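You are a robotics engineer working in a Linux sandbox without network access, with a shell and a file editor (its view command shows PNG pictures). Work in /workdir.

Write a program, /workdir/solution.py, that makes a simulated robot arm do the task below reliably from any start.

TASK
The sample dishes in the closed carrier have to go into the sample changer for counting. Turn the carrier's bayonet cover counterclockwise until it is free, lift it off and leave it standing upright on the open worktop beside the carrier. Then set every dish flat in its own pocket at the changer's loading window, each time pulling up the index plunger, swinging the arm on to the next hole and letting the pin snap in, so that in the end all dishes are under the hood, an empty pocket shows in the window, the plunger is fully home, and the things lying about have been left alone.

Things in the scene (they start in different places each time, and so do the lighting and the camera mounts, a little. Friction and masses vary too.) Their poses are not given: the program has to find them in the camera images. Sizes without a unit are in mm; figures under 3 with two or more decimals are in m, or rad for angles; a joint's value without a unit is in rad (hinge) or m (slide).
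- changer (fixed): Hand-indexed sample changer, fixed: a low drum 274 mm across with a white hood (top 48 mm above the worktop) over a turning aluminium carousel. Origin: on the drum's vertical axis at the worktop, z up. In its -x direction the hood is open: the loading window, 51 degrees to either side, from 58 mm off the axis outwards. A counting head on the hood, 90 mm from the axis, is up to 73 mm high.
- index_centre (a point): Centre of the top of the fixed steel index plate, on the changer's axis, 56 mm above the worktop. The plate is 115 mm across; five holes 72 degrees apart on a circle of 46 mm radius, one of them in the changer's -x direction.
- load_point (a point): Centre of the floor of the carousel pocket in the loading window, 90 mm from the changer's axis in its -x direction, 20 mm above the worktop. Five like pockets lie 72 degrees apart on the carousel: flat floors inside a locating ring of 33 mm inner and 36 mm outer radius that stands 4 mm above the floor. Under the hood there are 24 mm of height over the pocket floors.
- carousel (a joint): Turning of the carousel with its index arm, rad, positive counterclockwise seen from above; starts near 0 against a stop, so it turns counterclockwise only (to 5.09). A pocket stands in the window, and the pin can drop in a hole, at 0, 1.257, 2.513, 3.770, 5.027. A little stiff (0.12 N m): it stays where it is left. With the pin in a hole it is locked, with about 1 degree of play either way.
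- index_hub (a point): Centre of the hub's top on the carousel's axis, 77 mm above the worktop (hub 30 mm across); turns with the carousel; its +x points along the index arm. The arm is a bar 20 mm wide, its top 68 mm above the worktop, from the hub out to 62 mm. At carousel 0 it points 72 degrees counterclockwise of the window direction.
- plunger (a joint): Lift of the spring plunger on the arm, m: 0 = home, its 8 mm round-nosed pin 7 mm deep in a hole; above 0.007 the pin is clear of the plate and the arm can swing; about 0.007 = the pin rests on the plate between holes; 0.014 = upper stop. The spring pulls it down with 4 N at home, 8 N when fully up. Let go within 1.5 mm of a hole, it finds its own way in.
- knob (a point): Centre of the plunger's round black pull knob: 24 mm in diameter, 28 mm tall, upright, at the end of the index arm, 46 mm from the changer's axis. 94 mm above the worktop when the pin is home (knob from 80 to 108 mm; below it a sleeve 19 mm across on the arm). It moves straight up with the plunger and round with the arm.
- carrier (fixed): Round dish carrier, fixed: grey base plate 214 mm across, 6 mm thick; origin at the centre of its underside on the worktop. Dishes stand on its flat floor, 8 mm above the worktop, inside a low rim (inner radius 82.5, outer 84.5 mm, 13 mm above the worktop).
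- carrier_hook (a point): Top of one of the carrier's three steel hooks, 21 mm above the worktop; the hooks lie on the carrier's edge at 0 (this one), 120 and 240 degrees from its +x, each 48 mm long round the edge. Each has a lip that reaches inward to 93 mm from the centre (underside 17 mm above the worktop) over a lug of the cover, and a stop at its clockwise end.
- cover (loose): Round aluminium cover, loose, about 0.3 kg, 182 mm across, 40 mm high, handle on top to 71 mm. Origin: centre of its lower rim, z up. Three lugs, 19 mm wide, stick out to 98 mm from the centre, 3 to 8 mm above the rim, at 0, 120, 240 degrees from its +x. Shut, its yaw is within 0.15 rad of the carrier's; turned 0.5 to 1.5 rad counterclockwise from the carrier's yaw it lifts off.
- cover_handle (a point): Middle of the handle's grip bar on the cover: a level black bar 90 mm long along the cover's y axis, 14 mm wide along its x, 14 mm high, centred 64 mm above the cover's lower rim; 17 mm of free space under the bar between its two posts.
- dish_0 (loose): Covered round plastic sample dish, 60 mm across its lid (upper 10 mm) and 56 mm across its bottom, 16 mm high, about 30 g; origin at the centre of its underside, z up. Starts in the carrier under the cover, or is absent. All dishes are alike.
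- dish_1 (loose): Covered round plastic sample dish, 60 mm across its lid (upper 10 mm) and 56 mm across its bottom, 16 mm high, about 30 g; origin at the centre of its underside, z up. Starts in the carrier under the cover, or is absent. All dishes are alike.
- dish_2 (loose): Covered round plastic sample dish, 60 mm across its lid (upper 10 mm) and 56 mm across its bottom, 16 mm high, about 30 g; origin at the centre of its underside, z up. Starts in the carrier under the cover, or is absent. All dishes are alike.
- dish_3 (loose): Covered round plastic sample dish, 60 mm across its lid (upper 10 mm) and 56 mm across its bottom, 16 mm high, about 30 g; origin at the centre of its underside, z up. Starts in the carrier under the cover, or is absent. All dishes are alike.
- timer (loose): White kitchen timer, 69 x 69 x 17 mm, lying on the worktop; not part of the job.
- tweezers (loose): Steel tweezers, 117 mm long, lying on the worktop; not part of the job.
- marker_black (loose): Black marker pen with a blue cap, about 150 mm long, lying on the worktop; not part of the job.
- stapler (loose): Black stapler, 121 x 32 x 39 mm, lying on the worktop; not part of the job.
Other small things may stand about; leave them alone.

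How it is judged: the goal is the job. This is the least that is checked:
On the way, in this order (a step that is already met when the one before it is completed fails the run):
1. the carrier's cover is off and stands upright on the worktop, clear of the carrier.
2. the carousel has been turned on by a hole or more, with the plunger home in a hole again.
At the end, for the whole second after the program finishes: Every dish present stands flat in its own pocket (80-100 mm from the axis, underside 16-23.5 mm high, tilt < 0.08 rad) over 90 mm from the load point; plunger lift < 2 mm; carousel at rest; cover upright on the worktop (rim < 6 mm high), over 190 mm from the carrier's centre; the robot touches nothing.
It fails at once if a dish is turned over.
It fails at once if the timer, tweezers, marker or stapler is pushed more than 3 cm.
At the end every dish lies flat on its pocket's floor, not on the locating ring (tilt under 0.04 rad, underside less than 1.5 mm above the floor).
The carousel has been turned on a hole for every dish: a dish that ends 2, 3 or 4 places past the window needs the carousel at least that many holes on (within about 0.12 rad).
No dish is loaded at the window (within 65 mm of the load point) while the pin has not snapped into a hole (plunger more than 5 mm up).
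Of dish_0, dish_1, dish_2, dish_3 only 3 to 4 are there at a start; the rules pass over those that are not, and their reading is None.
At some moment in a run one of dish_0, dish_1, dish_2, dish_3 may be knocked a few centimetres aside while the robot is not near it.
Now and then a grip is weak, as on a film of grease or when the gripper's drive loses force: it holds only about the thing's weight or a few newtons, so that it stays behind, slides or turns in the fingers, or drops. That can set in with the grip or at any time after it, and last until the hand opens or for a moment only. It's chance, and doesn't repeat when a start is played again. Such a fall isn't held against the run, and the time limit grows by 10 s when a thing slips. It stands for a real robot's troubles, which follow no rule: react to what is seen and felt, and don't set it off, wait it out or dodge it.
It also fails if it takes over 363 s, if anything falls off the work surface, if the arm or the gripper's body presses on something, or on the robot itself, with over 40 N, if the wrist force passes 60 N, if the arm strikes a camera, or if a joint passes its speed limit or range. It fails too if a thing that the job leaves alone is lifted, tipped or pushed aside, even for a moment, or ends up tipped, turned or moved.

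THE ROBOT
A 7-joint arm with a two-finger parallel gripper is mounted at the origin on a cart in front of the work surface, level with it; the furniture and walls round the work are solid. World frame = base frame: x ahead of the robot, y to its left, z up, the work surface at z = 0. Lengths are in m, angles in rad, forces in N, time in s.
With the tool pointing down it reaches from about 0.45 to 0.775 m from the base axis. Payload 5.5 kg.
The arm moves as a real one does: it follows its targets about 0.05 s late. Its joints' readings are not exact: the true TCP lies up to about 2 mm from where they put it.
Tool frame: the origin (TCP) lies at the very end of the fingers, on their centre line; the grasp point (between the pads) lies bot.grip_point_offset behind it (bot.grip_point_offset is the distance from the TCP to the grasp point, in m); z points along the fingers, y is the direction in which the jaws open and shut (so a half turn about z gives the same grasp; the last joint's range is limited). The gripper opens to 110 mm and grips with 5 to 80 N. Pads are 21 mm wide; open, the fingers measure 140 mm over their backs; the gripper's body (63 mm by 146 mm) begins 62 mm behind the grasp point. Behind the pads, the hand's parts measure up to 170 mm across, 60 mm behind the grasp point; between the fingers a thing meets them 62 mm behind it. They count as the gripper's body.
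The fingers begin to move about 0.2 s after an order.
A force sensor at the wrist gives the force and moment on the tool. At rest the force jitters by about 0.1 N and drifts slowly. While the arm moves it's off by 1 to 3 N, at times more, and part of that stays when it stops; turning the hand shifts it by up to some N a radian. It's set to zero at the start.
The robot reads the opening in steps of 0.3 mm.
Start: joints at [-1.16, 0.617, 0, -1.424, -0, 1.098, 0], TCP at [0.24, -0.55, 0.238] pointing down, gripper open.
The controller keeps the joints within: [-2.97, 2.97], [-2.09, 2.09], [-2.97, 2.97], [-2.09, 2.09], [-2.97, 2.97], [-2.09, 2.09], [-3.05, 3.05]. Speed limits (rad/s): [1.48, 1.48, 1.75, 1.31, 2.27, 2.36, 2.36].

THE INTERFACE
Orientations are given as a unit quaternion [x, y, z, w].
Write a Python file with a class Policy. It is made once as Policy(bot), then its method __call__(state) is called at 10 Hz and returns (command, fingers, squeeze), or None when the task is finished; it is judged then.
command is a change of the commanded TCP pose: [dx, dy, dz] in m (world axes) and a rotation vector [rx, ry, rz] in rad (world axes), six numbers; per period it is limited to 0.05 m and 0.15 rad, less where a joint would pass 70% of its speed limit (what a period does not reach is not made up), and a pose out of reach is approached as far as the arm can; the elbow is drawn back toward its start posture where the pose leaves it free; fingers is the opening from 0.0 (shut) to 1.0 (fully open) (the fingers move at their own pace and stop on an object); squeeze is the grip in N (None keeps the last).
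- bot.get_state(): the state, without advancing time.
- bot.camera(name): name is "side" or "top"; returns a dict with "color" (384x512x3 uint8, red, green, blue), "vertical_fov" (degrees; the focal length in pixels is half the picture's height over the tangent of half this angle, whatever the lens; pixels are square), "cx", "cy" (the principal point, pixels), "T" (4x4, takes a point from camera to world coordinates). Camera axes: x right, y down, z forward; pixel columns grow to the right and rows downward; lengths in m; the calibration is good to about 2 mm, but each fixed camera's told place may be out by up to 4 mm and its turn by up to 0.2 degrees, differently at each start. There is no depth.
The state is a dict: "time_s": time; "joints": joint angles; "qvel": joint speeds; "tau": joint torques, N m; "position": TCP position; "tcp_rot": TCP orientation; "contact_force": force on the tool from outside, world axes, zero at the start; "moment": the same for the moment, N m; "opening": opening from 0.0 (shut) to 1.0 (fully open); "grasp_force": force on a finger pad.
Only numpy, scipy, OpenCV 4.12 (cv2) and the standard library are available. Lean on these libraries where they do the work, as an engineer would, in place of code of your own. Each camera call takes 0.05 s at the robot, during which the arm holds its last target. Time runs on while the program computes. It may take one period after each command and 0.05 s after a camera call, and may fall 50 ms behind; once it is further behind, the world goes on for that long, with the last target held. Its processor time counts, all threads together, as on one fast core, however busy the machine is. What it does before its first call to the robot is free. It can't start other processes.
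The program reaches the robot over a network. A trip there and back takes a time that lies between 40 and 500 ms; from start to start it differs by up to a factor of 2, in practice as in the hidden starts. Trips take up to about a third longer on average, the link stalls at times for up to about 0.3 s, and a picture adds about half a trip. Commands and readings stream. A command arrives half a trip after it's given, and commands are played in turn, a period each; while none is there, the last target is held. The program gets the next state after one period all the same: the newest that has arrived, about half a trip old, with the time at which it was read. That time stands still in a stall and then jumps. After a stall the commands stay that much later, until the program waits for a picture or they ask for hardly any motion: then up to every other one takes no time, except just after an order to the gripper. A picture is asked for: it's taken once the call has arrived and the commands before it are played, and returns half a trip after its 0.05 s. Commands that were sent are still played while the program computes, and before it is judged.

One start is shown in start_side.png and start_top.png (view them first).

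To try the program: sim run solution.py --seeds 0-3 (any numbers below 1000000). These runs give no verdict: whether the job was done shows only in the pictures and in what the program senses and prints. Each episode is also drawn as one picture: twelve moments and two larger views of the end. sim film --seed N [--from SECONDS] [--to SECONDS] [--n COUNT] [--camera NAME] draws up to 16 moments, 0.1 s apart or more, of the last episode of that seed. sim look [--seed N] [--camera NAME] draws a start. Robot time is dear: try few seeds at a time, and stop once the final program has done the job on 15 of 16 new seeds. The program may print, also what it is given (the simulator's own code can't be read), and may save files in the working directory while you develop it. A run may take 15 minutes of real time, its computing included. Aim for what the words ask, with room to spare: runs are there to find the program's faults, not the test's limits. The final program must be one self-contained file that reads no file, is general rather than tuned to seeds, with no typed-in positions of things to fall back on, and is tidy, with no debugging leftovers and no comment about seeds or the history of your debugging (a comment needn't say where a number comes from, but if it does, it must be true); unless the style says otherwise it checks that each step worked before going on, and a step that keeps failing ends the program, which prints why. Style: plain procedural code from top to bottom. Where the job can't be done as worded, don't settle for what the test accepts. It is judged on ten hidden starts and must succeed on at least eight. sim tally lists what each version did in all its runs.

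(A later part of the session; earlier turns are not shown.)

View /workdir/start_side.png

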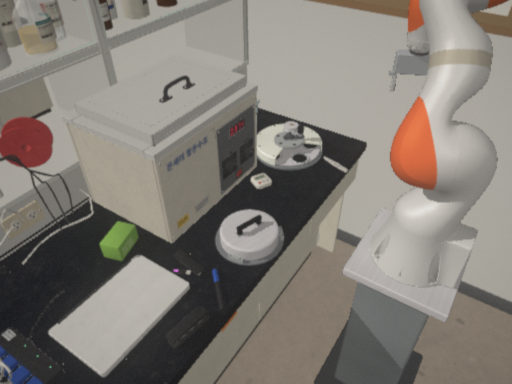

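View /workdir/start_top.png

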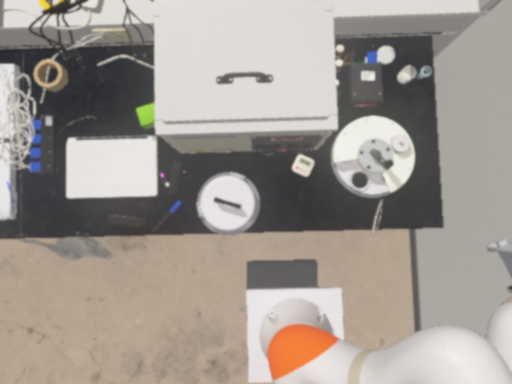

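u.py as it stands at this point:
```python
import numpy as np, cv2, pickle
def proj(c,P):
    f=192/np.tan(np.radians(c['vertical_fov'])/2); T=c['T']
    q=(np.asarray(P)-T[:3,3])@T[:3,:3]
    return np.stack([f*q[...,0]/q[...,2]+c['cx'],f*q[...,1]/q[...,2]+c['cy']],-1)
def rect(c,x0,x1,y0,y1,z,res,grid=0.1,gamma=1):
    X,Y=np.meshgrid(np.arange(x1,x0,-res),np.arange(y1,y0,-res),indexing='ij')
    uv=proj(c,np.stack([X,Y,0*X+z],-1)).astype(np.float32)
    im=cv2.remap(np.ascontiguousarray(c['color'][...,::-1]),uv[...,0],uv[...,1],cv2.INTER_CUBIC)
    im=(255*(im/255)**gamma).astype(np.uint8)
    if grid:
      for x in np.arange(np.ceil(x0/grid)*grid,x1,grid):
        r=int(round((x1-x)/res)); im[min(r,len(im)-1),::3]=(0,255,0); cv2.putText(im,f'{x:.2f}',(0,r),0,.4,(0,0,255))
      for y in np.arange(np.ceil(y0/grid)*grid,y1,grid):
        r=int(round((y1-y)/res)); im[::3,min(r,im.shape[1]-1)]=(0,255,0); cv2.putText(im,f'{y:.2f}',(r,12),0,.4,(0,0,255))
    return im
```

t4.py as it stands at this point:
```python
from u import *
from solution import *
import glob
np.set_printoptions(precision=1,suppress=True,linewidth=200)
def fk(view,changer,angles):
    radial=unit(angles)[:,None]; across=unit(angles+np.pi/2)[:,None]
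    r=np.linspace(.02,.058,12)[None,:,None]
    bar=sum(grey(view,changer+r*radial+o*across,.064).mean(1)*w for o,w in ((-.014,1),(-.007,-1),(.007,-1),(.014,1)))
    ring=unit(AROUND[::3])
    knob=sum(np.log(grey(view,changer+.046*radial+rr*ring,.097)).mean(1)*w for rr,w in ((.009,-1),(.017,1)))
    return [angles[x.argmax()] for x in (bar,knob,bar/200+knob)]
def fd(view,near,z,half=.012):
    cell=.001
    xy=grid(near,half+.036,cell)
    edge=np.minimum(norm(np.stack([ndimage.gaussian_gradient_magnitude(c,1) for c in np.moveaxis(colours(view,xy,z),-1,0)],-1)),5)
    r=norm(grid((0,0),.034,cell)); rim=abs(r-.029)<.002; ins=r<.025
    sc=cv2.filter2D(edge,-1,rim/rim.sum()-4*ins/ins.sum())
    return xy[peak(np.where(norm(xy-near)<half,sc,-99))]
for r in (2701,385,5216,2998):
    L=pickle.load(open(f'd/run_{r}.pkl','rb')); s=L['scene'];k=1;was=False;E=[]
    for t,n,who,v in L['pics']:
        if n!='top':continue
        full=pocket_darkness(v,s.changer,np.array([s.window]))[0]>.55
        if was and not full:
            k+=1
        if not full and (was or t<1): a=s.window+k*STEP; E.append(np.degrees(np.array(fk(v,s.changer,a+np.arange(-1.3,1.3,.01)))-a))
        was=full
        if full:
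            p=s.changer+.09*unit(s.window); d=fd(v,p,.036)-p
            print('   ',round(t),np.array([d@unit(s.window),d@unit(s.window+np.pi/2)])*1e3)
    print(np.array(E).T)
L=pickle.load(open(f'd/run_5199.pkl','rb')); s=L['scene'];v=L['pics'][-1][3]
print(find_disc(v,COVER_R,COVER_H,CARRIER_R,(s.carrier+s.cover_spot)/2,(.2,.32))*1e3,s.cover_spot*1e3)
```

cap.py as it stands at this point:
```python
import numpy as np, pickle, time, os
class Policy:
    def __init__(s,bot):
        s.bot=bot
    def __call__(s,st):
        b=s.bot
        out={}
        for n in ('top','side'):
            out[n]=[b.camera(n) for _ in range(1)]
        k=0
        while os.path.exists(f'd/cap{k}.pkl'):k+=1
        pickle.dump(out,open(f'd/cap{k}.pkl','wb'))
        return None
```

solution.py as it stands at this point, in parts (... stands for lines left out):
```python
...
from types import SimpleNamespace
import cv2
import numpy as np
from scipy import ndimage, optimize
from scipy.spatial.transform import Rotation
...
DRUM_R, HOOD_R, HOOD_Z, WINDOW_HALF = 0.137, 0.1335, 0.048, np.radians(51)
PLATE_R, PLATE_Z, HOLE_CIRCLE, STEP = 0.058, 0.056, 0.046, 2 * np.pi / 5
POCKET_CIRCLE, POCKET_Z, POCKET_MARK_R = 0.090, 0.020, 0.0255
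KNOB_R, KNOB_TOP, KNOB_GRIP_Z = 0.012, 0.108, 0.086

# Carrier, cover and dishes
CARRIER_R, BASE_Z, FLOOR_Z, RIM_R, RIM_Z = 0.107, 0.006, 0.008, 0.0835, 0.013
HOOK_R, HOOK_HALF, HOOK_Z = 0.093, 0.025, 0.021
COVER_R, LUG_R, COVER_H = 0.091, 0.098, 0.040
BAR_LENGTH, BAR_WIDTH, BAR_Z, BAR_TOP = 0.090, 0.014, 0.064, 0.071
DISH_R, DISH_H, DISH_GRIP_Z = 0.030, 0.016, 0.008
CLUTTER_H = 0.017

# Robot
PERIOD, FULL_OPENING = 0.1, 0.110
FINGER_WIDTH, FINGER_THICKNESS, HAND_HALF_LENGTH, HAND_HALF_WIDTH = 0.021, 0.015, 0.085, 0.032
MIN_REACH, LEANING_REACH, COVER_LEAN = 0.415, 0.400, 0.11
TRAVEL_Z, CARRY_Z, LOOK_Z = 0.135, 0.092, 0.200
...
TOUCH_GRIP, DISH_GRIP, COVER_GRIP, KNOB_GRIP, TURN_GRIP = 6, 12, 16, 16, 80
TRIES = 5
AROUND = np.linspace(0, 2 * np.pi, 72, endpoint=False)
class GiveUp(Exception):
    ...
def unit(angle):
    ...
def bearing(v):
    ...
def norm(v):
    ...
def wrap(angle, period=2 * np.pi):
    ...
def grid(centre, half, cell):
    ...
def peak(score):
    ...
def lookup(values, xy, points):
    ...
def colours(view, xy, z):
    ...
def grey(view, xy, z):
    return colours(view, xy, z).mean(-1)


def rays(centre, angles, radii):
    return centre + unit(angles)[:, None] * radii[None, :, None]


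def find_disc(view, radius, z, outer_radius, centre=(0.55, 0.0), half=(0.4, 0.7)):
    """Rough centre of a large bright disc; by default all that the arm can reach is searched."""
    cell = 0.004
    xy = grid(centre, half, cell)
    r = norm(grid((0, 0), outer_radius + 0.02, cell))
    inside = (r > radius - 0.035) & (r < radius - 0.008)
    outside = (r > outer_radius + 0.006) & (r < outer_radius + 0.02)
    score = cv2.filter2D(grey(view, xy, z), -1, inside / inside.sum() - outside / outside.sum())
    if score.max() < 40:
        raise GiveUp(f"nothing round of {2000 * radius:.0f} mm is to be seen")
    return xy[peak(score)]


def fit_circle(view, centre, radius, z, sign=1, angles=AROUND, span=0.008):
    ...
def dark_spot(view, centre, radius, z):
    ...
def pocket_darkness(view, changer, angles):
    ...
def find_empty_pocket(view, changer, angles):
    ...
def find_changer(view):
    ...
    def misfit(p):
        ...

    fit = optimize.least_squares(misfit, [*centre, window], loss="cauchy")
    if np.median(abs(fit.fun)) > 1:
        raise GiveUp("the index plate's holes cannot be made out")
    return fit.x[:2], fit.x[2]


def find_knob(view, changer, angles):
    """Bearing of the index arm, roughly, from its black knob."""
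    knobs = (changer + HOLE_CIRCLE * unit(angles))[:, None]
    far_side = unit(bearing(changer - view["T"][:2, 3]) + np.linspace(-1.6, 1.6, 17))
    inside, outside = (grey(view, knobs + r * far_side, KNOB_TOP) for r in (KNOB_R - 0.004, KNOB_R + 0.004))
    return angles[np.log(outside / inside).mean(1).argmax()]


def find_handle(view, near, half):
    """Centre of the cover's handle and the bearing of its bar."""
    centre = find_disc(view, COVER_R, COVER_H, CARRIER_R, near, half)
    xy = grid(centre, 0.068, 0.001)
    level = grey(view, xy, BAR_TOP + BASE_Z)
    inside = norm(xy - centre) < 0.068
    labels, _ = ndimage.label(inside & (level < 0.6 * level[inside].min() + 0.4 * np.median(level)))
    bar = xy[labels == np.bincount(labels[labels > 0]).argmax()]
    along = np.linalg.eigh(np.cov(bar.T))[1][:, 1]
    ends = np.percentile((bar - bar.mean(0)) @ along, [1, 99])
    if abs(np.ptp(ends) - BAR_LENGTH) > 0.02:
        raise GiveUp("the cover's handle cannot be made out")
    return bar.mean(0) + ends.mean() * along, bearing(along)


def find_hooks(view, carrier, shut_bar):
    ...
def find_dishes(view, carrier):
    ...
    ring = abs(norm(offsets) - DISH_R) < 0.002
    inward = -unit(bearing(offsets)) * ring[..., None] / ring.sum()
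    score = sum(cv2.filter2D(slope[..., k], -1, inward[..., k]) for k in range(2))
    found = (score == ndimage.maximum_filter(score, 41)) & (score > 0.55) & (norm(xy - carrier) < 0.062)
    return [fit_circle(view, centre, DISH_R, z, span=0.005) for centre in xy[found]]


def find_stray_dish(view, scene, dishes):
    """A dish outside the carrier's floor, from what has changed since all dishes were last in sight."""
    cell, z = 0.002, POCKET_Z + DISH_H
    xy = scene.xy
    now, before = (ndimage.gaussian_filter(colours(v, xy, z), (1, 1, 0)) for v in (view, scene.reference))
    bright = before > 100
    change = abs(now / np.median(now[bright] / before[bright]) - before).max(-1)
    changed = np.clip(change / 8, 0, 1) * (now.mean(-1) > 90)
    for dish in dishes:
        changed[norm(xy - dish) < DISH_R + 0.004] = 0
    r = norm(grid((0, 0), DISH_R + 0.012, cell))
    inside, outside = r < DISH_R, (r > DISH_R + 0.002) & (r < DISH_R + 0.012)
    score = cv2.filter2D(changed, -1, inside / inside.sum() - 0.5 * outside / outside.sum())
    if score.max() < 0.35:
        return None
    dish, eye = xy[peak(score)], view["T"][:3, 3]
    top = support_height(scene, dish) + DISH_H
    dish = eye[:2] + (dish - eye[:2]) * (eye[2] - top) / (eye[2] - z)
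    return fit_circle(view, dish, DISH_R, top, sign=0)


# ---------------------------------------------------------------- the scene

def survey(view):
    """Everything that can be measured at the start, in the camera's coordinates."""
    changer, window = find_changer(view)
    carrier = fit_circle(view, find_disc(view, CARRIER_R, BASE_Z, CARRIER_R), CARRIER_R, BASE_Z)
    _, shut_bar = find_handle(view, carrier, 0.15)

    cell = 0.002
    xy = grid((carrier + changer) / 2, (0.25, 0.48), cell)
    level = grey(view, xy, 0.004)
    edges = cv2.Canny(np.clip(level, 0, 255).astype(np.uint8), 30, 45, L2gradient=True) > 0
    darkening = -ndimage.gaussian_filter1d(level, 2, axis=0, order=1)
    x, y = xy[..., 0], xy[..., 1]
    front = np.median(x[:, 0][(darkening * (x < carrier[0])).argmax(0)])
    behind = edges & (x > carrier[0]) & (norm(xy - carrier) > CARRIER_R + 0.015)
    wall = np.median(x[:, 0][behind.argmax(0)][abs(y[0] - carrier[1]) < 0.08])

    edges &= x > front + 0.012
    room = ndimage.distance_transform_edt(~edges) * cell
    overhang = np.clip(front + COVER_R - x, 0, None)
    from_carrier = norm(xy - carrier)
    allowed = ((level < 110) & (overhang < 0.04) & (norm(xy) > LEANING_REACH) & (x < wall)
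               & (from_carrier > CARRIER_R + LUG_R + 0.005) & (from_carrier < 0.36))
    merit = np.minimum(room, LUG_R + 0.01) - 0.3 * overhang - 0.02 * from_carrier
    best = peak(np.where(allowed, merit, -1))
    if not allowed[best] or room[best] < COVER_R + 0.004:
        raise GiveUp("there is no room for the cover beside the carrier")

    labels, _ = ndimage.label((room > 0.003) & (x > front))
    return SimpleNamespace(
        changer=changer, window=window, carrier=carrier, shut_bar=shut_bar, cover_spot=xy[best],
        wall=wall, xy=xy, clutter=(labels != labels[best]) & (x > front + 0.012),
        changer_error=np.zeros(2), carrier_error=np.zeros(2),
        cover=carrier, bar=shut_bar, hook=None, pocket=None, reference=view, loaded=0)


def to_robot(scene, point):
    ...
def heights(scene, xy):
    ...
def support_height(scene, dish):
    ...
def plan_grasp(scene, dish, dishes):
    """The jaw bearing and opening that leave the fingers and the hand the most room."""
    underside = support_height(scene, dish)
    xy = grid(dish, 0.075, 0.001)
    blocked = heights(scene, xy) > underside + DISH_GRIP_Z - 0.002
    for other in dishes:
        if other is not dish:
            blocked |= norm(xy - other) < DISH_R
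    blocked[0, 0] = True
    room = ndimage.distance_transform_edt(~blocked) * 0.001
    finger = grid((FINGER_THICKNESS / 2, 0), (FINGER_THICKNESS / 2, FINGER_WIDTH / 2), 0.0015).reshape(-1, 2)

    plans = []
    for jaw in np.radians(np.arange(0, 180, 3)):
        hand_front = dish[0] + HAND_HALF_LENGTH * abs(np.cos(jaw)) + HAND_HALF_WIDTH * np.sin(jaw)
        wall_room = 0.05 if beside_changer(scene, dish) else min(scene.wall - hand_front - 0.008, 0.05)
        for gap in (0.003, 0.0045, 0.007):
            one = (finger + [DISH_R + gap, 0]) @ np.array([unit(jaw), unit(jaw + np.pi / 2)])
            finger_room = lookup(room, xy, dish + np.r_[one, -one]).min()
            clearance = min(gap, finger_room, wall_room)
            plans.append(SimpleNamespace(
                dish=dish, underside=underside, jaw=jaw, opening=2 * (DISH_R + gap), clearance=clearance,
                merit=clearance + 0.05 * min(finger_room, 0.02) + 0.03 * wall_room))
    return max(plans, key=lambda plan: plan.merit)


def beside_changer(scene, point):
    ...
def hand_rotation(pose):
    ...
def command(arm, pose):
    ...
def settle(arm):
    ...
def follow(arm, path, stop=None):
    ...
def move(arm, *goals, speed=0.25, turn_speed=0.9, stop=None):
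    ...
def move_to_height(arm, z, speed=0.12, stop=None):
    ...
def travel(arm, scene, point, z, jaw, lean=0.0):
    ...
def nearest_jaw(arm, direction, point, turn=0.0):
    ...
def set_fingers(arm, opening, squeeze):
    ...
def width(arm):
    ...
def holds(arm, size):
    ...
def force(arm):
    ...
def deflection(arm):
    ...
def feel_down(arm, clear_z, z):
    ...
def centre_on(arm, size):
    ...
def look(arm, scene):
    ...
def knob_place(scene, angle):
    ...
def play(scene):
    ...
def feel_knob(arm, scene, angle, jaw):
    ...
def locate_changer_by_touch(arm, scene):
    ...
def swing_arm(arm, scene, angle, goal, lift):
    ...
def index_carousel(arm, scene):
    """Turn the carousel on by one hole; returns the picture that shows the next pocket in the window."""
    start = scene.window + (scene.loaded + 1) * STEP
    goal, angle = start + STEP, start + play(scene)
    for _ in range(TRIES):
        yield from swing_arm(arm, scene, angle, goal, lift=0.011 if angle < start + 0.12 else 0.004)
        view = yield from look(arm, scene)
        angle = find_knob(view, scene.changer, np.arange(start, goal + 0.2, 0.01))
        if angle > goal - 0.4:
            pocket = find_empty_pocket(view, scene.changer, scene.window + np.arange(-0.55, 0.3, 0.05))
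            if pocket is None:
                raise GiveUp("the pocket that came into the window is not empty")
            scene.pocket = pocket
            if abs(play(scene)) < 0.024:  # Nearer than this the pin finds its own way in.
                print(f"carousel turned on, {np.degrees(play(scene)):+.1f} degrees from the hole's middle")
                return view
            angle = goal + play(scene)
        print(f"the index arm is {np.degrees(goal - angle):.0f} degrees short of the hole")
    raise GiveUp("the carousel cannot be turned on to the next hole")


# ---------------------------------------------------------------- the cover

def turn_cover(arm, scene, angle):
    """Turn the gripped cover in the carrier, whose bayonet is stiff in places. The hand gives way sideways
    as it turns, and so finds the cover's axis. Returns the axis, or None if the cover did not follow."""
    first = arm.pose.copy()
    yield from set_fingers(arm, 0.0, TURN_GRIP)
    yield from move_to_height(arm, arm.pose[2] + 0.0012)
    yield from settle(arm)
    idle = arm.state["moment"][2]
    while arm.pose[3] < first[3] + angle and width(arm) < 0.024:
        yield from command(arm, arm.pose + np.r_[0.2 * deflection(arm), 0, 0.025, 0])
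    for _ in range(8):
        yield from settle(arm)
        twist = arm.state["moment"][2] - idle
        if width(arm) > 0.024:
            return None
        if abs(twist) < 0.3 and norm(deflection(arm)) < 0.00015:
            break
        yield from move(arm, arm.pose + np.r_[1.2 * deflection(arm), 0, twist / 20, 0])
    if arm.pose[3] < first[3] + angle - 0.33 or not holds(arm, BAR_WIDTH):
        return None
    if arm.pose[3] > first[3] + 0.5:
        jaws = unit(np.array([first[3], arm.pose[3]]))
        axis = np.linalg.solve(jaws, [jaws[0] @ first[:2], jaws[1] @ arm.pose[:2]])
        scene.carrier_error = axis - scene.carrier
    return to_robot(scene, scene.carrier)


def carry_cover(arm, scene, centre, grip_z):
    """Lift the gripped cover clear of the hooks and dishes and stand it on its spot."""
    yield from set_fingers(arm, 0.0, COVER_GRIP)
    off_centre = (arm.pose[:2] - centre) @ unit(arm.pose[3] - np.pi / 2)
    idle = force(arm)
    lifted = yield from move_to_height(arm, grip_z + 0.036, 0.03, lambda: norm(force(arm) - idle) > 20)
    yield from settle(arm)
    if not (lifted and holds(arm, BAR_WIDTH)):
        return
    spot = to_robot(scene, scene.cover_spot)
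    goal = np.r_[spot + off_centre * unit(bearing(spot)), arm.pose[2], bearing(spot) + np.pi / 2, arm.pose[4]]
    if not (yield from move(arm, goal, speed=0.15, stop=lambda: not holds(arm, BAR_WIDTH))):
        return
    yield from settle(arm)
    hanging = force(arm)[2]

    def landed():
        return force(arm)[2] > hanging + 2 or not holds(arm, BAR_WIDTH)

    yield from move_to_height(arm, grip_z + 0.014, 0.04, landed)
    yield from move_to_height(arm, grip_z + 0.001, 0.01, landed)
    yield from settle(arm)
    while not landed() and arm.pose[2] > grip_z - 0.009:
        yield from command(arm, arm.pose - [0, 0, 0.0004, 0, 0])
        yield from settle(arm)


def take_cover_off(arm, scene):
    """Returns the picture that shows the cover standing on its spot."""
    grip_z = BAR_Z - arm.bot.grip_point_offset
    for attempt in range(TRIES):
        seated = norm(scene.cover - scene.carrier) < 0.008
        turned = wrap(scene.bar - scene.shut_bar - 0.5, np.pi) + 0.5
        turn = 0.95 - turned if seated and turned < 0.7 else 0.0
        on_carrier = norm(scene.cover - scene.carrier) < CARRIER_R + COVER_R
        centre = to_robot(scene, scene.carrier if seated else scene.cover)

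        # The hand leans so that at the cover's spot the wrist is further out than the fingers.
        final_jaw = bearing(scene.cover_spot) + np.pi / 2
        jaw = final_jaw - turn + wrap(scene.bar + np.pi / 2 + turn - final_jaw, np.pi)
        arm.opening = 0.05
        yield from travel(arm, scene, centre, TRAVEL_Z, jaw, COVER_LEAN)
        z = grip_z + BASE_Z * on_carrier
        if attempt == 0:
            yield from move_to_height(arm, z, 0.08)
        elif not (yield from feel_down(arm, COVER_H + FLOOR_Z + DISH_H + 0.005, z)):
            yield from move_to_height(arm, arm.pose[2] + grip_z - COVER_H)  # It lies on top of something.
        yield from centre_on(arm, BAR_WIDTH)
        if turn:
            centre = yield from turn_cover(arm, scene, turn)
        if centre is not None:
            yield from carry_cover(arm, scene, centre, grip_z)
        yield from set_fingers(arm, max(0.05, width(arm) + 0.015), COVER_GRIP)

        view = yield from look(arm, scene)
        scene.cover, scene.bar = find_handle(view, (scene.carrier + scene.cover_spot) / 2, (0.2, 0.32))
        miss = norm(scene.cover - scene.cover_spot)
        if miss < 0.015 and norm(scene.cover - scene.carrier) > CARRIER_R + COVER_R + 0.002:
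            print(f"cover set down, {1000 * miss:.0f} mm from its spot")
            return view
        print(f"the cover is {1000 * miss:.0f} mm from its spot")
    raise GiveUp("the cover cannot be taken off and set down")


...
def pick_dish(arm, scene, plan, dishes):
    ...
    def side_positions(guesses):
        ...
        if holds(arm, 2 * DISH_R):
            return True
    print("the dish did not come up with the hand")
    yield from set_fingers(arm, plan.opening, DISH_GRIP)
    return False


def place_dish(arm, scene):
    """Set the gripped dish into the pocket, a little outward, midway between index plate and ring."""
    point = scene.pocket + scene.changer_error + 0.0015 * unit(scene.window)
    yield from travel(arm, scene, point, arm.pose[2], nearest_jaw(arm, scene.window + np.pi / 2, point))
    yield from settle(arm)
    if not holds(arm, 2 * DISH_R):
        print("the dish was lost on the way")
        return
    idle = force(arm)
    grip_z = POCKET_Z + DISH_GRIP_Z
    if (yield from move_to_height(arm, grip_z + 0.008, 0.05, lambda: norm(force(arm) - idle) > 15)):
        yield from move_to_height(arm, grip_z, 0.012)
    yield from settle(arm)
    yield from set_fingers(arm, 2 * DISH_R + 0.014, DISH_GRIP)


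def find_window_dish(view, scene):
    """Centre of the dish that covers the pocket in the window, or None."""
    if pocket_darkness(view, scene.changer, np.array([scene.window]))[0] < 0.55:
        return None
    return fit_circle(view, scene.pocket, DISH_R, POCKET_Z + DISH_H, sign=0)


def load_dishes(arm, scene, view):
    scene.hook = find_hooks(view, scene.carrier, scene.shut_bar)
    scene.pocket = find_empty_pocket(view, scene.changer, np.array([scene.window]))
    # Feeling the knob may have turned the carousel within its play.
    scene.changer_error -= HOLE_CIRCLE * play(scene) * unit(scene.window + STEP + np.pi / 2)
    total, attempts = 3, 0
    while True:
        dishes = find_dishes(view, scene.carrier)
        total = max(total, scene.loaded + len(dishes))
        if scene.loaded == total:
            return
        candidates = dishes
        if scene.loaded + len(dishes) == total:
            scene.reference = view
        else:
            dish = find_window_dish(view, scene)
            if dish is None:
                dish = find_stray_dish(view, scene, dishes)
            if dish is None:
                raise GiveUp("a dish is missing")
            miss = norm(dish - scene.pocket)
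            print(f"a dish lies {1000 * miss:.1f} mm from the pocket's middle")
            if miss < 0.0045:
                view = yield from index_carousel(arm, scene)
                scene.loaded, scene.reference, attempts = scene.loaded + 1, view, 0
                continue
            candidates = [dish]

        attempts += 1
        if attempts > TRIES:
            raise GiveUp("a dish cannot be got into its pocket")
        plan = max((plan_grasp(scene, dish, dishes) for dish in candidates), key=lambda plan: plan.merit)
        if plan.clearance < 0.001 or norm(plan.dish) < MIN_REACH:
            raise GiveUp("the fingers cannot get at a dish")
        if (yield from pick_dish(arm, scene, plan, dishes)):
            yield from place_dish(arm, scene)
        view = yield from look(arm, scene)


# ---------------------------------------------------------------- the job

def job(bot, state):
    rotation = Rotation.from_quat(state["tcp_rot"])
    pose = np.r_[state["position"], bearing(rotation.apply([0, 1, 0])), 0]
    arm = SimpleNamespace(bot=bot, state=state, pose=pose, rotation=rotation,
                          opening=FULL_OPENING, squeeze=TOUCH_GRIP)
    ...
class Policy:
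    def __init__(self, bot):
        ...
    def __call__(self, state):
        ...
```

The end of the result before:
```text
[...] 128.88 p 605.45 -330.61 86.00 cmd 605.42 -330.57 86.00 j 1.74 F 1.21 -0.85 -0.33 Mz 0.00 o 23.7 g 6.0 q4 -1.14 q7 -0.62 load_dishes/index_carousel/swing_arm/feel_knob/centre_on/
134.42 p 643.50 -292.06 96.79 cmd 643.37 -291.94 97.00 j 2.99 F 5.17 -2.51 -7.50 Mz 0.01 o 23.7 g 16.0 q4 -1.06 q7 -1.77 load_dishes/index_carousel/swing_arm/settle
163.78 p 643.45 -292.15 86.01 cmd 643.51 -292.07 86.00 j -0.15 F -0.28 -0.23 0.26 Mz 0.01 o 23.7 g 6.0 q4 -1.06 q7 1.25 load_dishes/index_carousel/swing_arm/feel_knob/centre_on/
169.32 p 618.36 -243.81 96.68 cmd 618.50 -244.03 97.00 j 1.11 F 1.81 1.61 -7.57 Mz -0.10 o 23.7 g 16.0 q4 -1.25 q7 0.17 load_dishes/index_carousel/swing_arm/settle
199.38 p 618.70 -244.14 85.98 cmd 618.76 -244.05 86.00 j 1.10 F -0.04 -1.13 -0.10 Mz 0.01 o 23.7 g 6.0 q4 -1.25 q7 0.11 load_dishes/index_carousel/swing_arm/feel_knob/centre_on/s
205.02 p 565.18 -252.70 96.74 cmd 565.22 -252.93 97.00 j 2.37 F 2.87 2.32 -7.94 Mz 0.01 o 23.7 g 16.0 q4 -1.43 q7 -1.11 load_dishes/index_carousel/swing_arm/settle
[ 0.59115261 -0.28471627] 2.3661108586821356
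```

```bash
cd /workdir; cat > t5.py <<'E'
from u import *
from solution import *
np.set_printoptions(precision=1,suppress=True,linewidth=200)
def fs(view,ref,near,z,k,R,cap):
    cell=.001
    xy=grid(near,.06,cell)
    now,before=(ndimage.gaussian_filter(colours(v,xy,z),(1.5,1.5,0)) for v in (view,ref))
    changed=np.clip(abs(now-before).max(-1)/10,0,1)
    rough=np.clip(ndimage.gaussian_gradient_magnitude(now.mean(-1),1)/cap,0,1)
    r=norm(grid((0,0),.034,cell)); a=r<.03;b=r<R
    sc=cv2.filter2D(changed,-1,a/a.sum())-k*cv2.filter2D(rough,-1,b/b.sum())
    return xy[peak(sc)],sc.max()
for r in (2701,385,5216,2998):
    L=pickle.load(open(f'd/run_{r}.pkl','rb')); s=L['scene']
    for t,n,who,v in L['pics']:
        if n!='top':continue
        full=pocket_darkness(v,s.changer,np.array([s.window]))[0]>.55
        if not full: ref=v;p=find_empty_pocket(v,s.changer,np.array([s.window]))
        else:
            B=np.array([unit(s.window),unit(s.window+np.pi/2)])*1e3
            o=[fs(v,ref,p,.036,*q) for q in ((1,.027,2),(2,.027,2),(1,.029,2),(2,.026,4))]
            print('   ',round(t),*[(B@(x-p),round(float(c),2)) for x,c in o],B@(fit_circle(v,p,.03,.036,0)-p))
    print()
E
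python3 t5.py | sed 's/array//g'
```

```text
    73 (([ 0.8, -2.1]), 0.59) (([-1.3, -2.9]), 0.23) (([ 3.6, -1.9]), 0.56) (([-1.3, -2.9]), 0.62) [-2.4 -1. ]
    110 (([ 4.4, -2.6]), 0.62) (([-0.7,  0.7]), 0.28) (([ 4.4, -2.6]), 0.6) (([-0.7, -0.7]), 0.65) [-2.6 -3.4]
    148 (([ 3. , -2.7]), 0.62) (([ 0.8, -2.1]), 0.27) (([ 3.7, -3.4]), 0.58) (([ 0.8, -2.1]), 0.64) [-1.4 -3. ]
    186 (([ 3.6, -1.9]), 0.61) (([ 2.2, -0.6]), 0.24) (([ 3.6, -1.9]), 0.57) (([ 3.6, -1.9]), 0.64) [-0.6 -0. ]

    64 (([ 2.1, -6.7]), 0.56) (([ 2.3, -7.7]), 0.13) (([ 2.1, -6.7]), 0.51) (([  5.7, -10.2]), 0.48) [7.3 0.6]
    82 (([ 2.1, -6.7]), 0.6) (([ 1.3, -7.9]), 0.21) (([ 2.1, -6.7]), 0.55) (([ 0.1, -7.1]), 0.58) [-1.3  3.3]
    117 (([-0. , -6.1]), 0.57) (([-0.8, -7.2]), 0.15) (([ 1. , -5.9]), 0.52) (([-0.3, -4.1]), 0.57) [0.3 3.7]
    155 (([ 4.1, -6.4]), 0.58) (([ 4.1, -6.4]), 0.16) (([ 2.9, -5.6]), 0.52) (([ 5.9, -5.1]), 0.48) [5.1 4.2]
    172 (([-0.8, -7.2]), 0.62) (([-0.8, -7.2]), 0.25) (([-1.8, -7.4]), 0.56) (([ 0.3, -8.1]), 0.62) [-1.4 -0.7]

    69 (([ 1. , -1.8]), 0.56) (([1.8, 1. ]), 0.14) (([ 1.8, -1.3]), 0.52) (([1.3, 1.8]), 0.55) [3.2 3.2]
    105 (([ 3.6, -0.3]), 0.56) (([3.5, 1.9]), 0.13) (([ 2.7, -0.8]), 0.51) (([2.6, 1.5]), 0.54) [-0.9  2.4]
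    143 (([ 3.2, -1.7]), 0.54) (([2.6, 1.5]), 0.1) (([ 2.7, -0.8]), 0.49) (([1.3, 1.8]), 0.51) [-1.6  1.4]

    72 (([ 4.2, -1.5]), 0.68) (([ 4.2, -1.5]), 0.39) (([ 7.1, -1.5]), 0.63) (([ 2.8, -1.4]), 0.71) [0.3 0.3]
    106 (([ 5.6, -1.5]), 0.69) (([ 4.9, -0.8]), 0.42) (([ 4.9, -2.2]), 0.64) (([3.5, 0.7]), 0.71) [4.6 1.3]
    125 (([ 2.8, -1.4]), 0.68) (([ 2.1, -0.7]), 0.4) (([ 3.5, -2.2]), 0.62) (([ 2.8, -1.4]), 0.69) [ 0.3 -2. ]
    160 (([ 3.5, -0.7]), 0.72) (([ 3.5, -0.7]), 0.49) (([ 3.5, -0.7]), 0.66) (([ 3.5, -0.7]), 0.75) [-0.5 -4.1]
    196 (([ 2.8, -1.4]), 0.66) (([ 2.8, -1.4]), 0.36) (([ 2.8, -1.4]), 0.6) (([ 2.8, -1.4]), 0.67) [-0.2 -3. ]
```

```bash
cd /workdir; python3 - <<'E'
s=open('solution.py').read()
def rep(a,b):
    global s
    assert s.count(a)==1,a
    s=s.replace(a,b)
def between(a,b,new):
    global s
    i=s.index(a); j=s.index(b,i); s=s[:i]+new+s[j:]
rep('''    xy = grid(centre, half, cell)
    r = norm(grid((0, 0), outer_radius''','''    xy = grid(centre, np.add(half, outer_radius + 0.02), cell)
    r = norm(grid((0, 0), outer_radius''')
rep('''    if score.max() < 40:''','''    score *= (abs(xy - centre) < half).all(-1)
    if score.max() < 40:''')
rep("half=(0.4, 0.7)","half=(0.25, 0.6)")
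rep("find_handle(view, carrier, 0.15)","find_handle(view, carrier, 0.01)")
rep('''        scene.cover, scene.bar = find_handle(view, (scene.carrier + scene.cover_spot) / 2, (0.2, 0.32))
''','''        half_way = (scene.cover_spot - scene.carrier) / 2
        scene.cover, scene.bar = find_handle(view, scene.carrier + half_way, abs(half_way) + 0.05)
''')
between("def find_knob(","def find_handle(",'''def find_index_arm(view, changer, angles):
    """Bearing of the index arm to a few degrees, from its dark bar and its black knob."""
    def brightness(points, z):
        return np.log(grey(view, points, z)).mean(1)

    along, across = unit(angles)[:, None], unit(angles + np.pi / 2)[:, None]
    bar = changer + np.linspace(0.02, PLATE_R, 12)[:, None] * along
    knob = changer + HOLE_CIRCLE * along
    score = brightness(knob + 0.017 * unit(AROUND), 0.097) - brightness(knob + 0.009 * unit(AROUND), 0.097)
    for side in (across, -across):
        score += 0.7 * (brightness(bar + 0.014 * side, 0.064) - brightness(bar + 0.007 * side, 0.064))
    return angles[score.argmax()]


''')
rep("find_knob(view, scene","find_index_arm(view, scene")
between("def find_stray_dish(","# ---------------------------------------------------------------- the scene",'''def find_stray_dish(view, scene, dishes):
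    """A dish that has left the carrier: a plain bright disc where the reference picture showed something else."""
    cell, z, xy = 0.002, POCKET_Z + DISH_H, scene.xy
    now, before = (ndimage.gaussian_filter(colours(v, xy, z), (0.7, 0.7, 0)) for v in (view, scene.reference))
    changed = np.clip(abs(now - before).max(-1) / 10, 0, 1) * (now.mean(-1) > 90)
    rough = np.clip(ndimage.gaussian_gradient_magnitude(now.mean(-1), 0.7) / 8, 0, 1)
    r = norm(grid((0, 0), DISH_R + 0.014, cell))

    def mean_over(values, mask):
        return cv2.filter2D(values, -1, mask / mask.sum())

    score = (mean_over(changed, r < DISH_R) - 1.5 * mean_over(rough, r < DISH_R - 0.005)
             - 0.5 * mean_over(changed, (r > DISH_R + 0.006) & (r < DISH_R + 0.014)))
    for dish in dishes:
        score[norm(xy - dish) < 0.01] = 0
    if score.max() < 0.1:
        return None
    dish, eye = xy[peak(score)], view["T"][:3, 3]
    top = support_height(scene, dish) + DISH_H
    dish = eye[:2] + (dish - eye[:2]) * (eye[2] - top) / (eye[2] - z)
    return fit_circle(view, dish, DISH_R, top, sign=0, span=0.006)


def pocket_is_covered(view, scene):
    """Whether none of the dark floor of the pocket in the window shows any more."""
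    points = rays(scene.pocket, AROUND, np.linspace(0, POCKET_MARK_R - 0.004, 8))
    return (grey(view, points, POCKET_Z) - grey(scene.reference, points, POCKET_Z)).min() > 30


''')
rep('''    labels, _ = ndimage.label((room''','''    # The bar is to point roughly outward, with the lugs in the clear whichever way round the cover is.
    bars = bearing(xy[best]) + np.linspace(-0.5, 0.5, 21)
    lugs = bars[:, None] + np.pi / 2 + np.add.outer(np.arange(6) * np.pi / 3, [-0.1, 0.1]).ravel()
    spot_bar = bars[lookup(room, xy, xy[best] + LUG_R * unit(lugs)).min(1).argmax()]

    labels, _ = ndimage.label((room''')
rep('''shut_bar=shut_bar, cover_spot=xy[best],
        wall=wall, xy=xy,''','''shut_bar=shut_bar, cover_spot=xy[best], spot_bar=spot_bar,
        wall=wall, xy=xy,''')
rep("off_centre * unit(bearing(spot)), arm.pose[2], bearing(spot) + np.pi / 2,","off_centre * unit(scene.spot_bar), arm.pose[2], scene.spot_bar + np.pi / 2,")
rep("final_jaw = bearing(scene.cover_spot) + np.pi / 2","final_jaw = scene.spot_bar + np.pi / 2")
rep("(0.003, 0.0045, 0.007)","(0.003, 0.0045, 0.007, 0.012)")
rep("xy = grid(dish, 0.075, 0.001)","xy = grid(dish, 0.08, 0.001)")
between("def turn_cover(","def carry_cover(",'''def turn_cover(arm, scene, angle):
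    """Turn the gripped cover on by at least an angle. Its bayonet catches in places, so the turn ends
    where it runs free. The hand gives way sideways as it turns, and so finds the cover's axis.
    Returns the axis, or None if the cover did not follow."""
    first = arm.pose.copy()
    yield from set_fingers(arm, 0.0, TURN_GRIP)
    yield from move_to_height(arm, arm.pose[2] + 0.0012)
    yield from settle(arm)
    idle = arm.state["moment"][2]

    def caught():
        return abs(arm.state["moment"][2] - idle) > 0.4

    def turn_on(until):
        while not until() and width(arm) < 0.024 and arm.pose[3] < first[3] + angle + 0.5:
            yield from command(arm, arm.pose + np.r_[0.2 * deflection(arm), 0, 0.025, 0])
        yield from settle(arm)

    yield from turn_on(lambda: arm.pose[3] > first[3] + angle + BACK_OFF)
    yield from turn_on(lambda: not caught())
    yield from move(arm, arm.pose - [0, 0, 0, BACK_OFF, 0])
    for _ in range(2):
        yield from settle(arm)
        yield from command(arm, arm.pose + np.r_[deflection(arm), 0, 0, 0])
    if caught() or not holds(arm, BAR_WIDTH):
        print("the cover did not turn with the hand")
        return None
    if arm.pose[3] > first[3] + 0.5:
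        jaws = unit(np.array([first[3], arm.pose[3]]))
        axis = np.linalg.solve(jaws, [jaws[0] @ first[:2], jaws[1] @ arm.pose[:2]])
        scene.carrier_error = axis - scene.carrier
    return to_robot(scene, scene.carrier)


''')
rep("DISH_R, DISH_H, DISH_GRIP_Z =","FREE_TURN, BACK_OFF = 0.72, 0.1\nDISH_R, DISH_H, DISH_GRIP_Z =")
rep('''        turn = 0.95 - turned if seated and turned < 0.7 else 0.0
''','''        turn = max(FREE_TURN - turned, 0.05) if seated and turned < FREE_TURN + 0.3 else 0.0
''')
rep("norm(force(arm) - idle) > 20)","norm(force(arm) - idle) > 28)")
between("def place_dish(","def load_dishes(",'''def place_dish(arm, scene):
    """Set the gripped dish into the pocket. Where it sits along the pads is found on the way down,
    by touching it to the edge of the index plate. True if all went as it should."""
    axis = scene.changer + scene.changer_error
    angle = bearing(scene.pocket - scene.changer)
    outward = unit(angle)
    point = axis + (POCKET_CIRCLE + 0.005) * outward
    yield from travel(arm, scene, point, arm.pose[2], nearest_jaw(arm, angle + np.pi / 2, point))
    idle = force(arm)

    def trouble():
        return norm(force(arm) - idle) > 15 or not holds(arm, 2 * DISH_R)

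    def shift_to(radius):
        yield from move(arm, np.r_[axis + radius * outward, arm.pose[2:]])

    yield from move_to_height(arm, PLATE_Z - DISH_H + DISH_GRIP_Z, 0.04, trouble)
    touched = False
    for radius in POCKET_CIRCLE + np.arange(0.003, -0.012, -0.0015):
        yield from command(arm, np.r_[axis + radius * outward, arm.pose[2:]])
        yield from settle(arm)
        if not holds(arm, 2 * DISH_R):
            print("the dish was lost on the way")
            return False
        touched = deflection(arm) @ outward > 0.00015
        if touched:
            break
    contact = (arm.state["position"][:2] - axis) @ outward
    print(f"the dish sits {1000 * (PLATE_R + DISH_R - contact):+.1f} mm along the pads")
    yield from shift_to(contact + POCKET_CIRCLE - PLATE_R - DISH_R + 0.001)
    yield from move_to_height(arm, POCKET_Z + DISH_GRIP_Z + 0.003, 0.025)
    yield from move_to_height(arm, POCKET_Z + DISH_GRIP_Z, 0.008)
    yield from settle(arm)
    held = holds(arm, 2 * DISH_R)
    yield from set_fingers(arm, 2 * DISH_R + 0.016, DISH_GRIP)
    return touched and held


''')
between("    total, attempts = 3, 0","# ---------------------------------------------------------------- the job",'''    total, attempts = 3, 0
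    while True:
        dishes = find_dishes(view, scene.carrier)
        total = max(total, scene.loaded + len(dishes))
        if scene.loaded == total:
            return
        if scene.loaded + len(dishes) == total:
            scene.reference, candidates = view, dishes
        else:
            candidates = [find_stray_dish(view, scene, dishes)]
            if candidates[0] is None:
                raise GiveUp("a dish is missing")
            print(f"a dish lies astray at {candidates[0].round(3)}")

        attempts += 1
        if attempts > TRIES:
            raise GiveUp("a dish cannot be got into its pocket")
        plan = max((plan_grasp(scene, dish, dishes) for dish in candidates), key=lambda plan: plan.merit)
        if plan.clearance < 0.001 or norm(plan.dish) < MIN_REACH:
            raise GiveUp("the fingers cannot get at a dish")
        placed = (yield from pick_dish(arm, scene, plan, dishes)) and (yield from place_dish(arm, scene))
        view = yield from look(arm, scene)
        if placed and pocket_is_covered(view, scene):
            view = yield from index_carousel(arm, scene)
            scene.loaded, scene.reference, attempts = scene.loaded + 1, view, 0


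''')
open('solution.py','w').write(s)
E
cat > t6.py <<'E'
from u import *
from solution import *
np.set_printoptions(precision=1,suppress=True,linewidth=200)
for k in range(12):
    c=pickle.load(open(f'd/cap{k}.pkl','rb'))['top'][0]; s=survey(c)
    print(k,s.cover_spot*1e3,'%.2f'%s.spot_bar,(find_handle(c,(s.carrier+s.cover_spot)/2,abs(s.carrier-s.cover_spot)/2+.05)[0]-s.carrier)*1e3,'%.2f'%(find_index_arm(c,s.changer,s.window+STEP+np.arange(-1,1,.01))-s.window-STEP))
for r in (2701,385,5216,2998):
    L=pickle.load(open(f'd/run_{r}.pkl','rb')); s=L['scene'];k=1;was=False
    for t,n,who,v in L['pics'][1:]:
        if n!='top':continue
        full=pocket_darkness(v,s.changer,np.array([s.window]))[0]>.55
        if was and not full:k+=1;print('arm %.2f'%(find_index_arm(v,s.changer,s.window+k*STEP+np.arange(-1.3,1.3,.01))-s.window-k*STEP))
        was=full;s.loaded=k-1
        if not full: s.reference=v;s.pocket=find_empty_pocket(v,s.changer,np.array([s.window]))
        else:
            d=find_stray_dish(v,s,find_dishes(v,s.carrier))
            print('   ',round(t),pocket_is_covered(v,s),None if d is None else (d-s.pocket)*1e3)
E
python3 t6.py; sim run dev.py --seeds 1-2
```

```text
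0 [435.7  29.7] 0.37 [-0.5 -2.9] -0.03
1 [402.5   0.8] 0.10 [-2.4 -0.1] 0.01
2 [404.5 -16.1] -0.49 [-0.9 -3.9] 0.01
3 [422.3  -8.8] 0.48 [-0.3 -0.3] -0.02
4 [421.3  -8.2] -0.52 [-1.2 -0.4] -0.06
5 [ 422.9 -102.5] -0.74 [-0.7 -1.4] -0.04
6 [425.   10.6] 0.37 [-1.7 -0.9] -0.03
7 [417.2  -4.8] -0.51 [-0.4 -0.8] -0.01
8 [435.5  24.3] 0.46 [-1.2 -1.5] -0.07
9 [428.9  31.8] 0.37 [-2.3 -1.3] -0.04
10 [ 427.  -131.8] -0.70 [-0.2  0.1] -0.06
11 [406.1 -25.4] -0.51 [-0.9 -0.8] -0.04
    73 True [4.4 0.8]
arm 0.00
    110 True [ 3.7 -1.3]
arm 0.00
    148 True [3.4 1. ]
arm 0.00
    186 True [1.6 8.8]
arm 0.01
    64 True [-5.  10.5]
    82 True [5.3 1.6]
arm -0.06
    117 True [-1.2 -3.7]
arm 0.03
    155 True [-218.7  -23. ]
    172 True [-218.8  -20.5]
arm 0.03
    69 True [-4.1 -1.2]
arm -0.01
    105 True [-2.4 -1.9]
arm 0.06
    143 True [-1.7 -2.3]
arm -0.01
    72 True [-0.1  0.3]
arm 0.00
    106 True [-4.1  2.1]
    125 True [0.6 1.8]
arm 0.03
    160 True [-2.6  2.2]
arm 0.02
    196 True [2. 2.]
arm 0.01
seed 1: ran (175.02 s, 0.21 s of it while the program computed)
  peaks (forces smoothed over 0.04 s; joint_speed as a share of its limit): {'wrist_N': 13.93, 'joint_speed': 0.6}
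  printed:
    d/run_5199.pkl
    44.2 cover set down, 5 mm from its spot
    65.1 the dish sits +2.2 mm along the pads
    86.6 carousel turned on, +0.0 degrees from the hole's middle
    108.2 the dish sits +4.8 mm along the pads
    130.9 carousel turned on, -0.2 degrees from the hole's middle
    151.3 the dish sits +0.8 mm along the pads
    173.6 carousel turned on, -0.2 degrees from the hole's middle
    173.6 done: 3 dishes are under the hood
    err [ 3.1 -3.6] [-0.3 -1.2]
seed 2: ran (182.52 s, 0.21 s of it while the program computed)
  peaks (forces smoothed over 0.04 s; joint_speed as a share of its limit): {'wrist_N': 16.61, 'joint_speed': 0.5}
  printed:
    d/run_385.pkl
    41.7 cover set down, 2 mm from its spot
    61.4 the dish sits +3.8 mm along the pads
    80.3 carousel turned on, -0.3 degrees from the hole's middle
    100.1 the dish sits +3.6 mm along the pads
    122.4 carousel turned on, -0.2 degrees from the hole's middle
    133.2 the dish did not come up with the hand
    160.9 the dish sits +7.6 mm along the pads
    181.2 carousel turned on, -0.1 degrees from the hole's middle
    181.2 done: 3 dishes are under the hood
    err [-2.8  1.2] [-4. -2.]
seed 1 drawn, picture: /workdir/pics/film_24_1.png
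seed 2 drawn, picture: /workdir/pics/film_24_2.png
2 run
```

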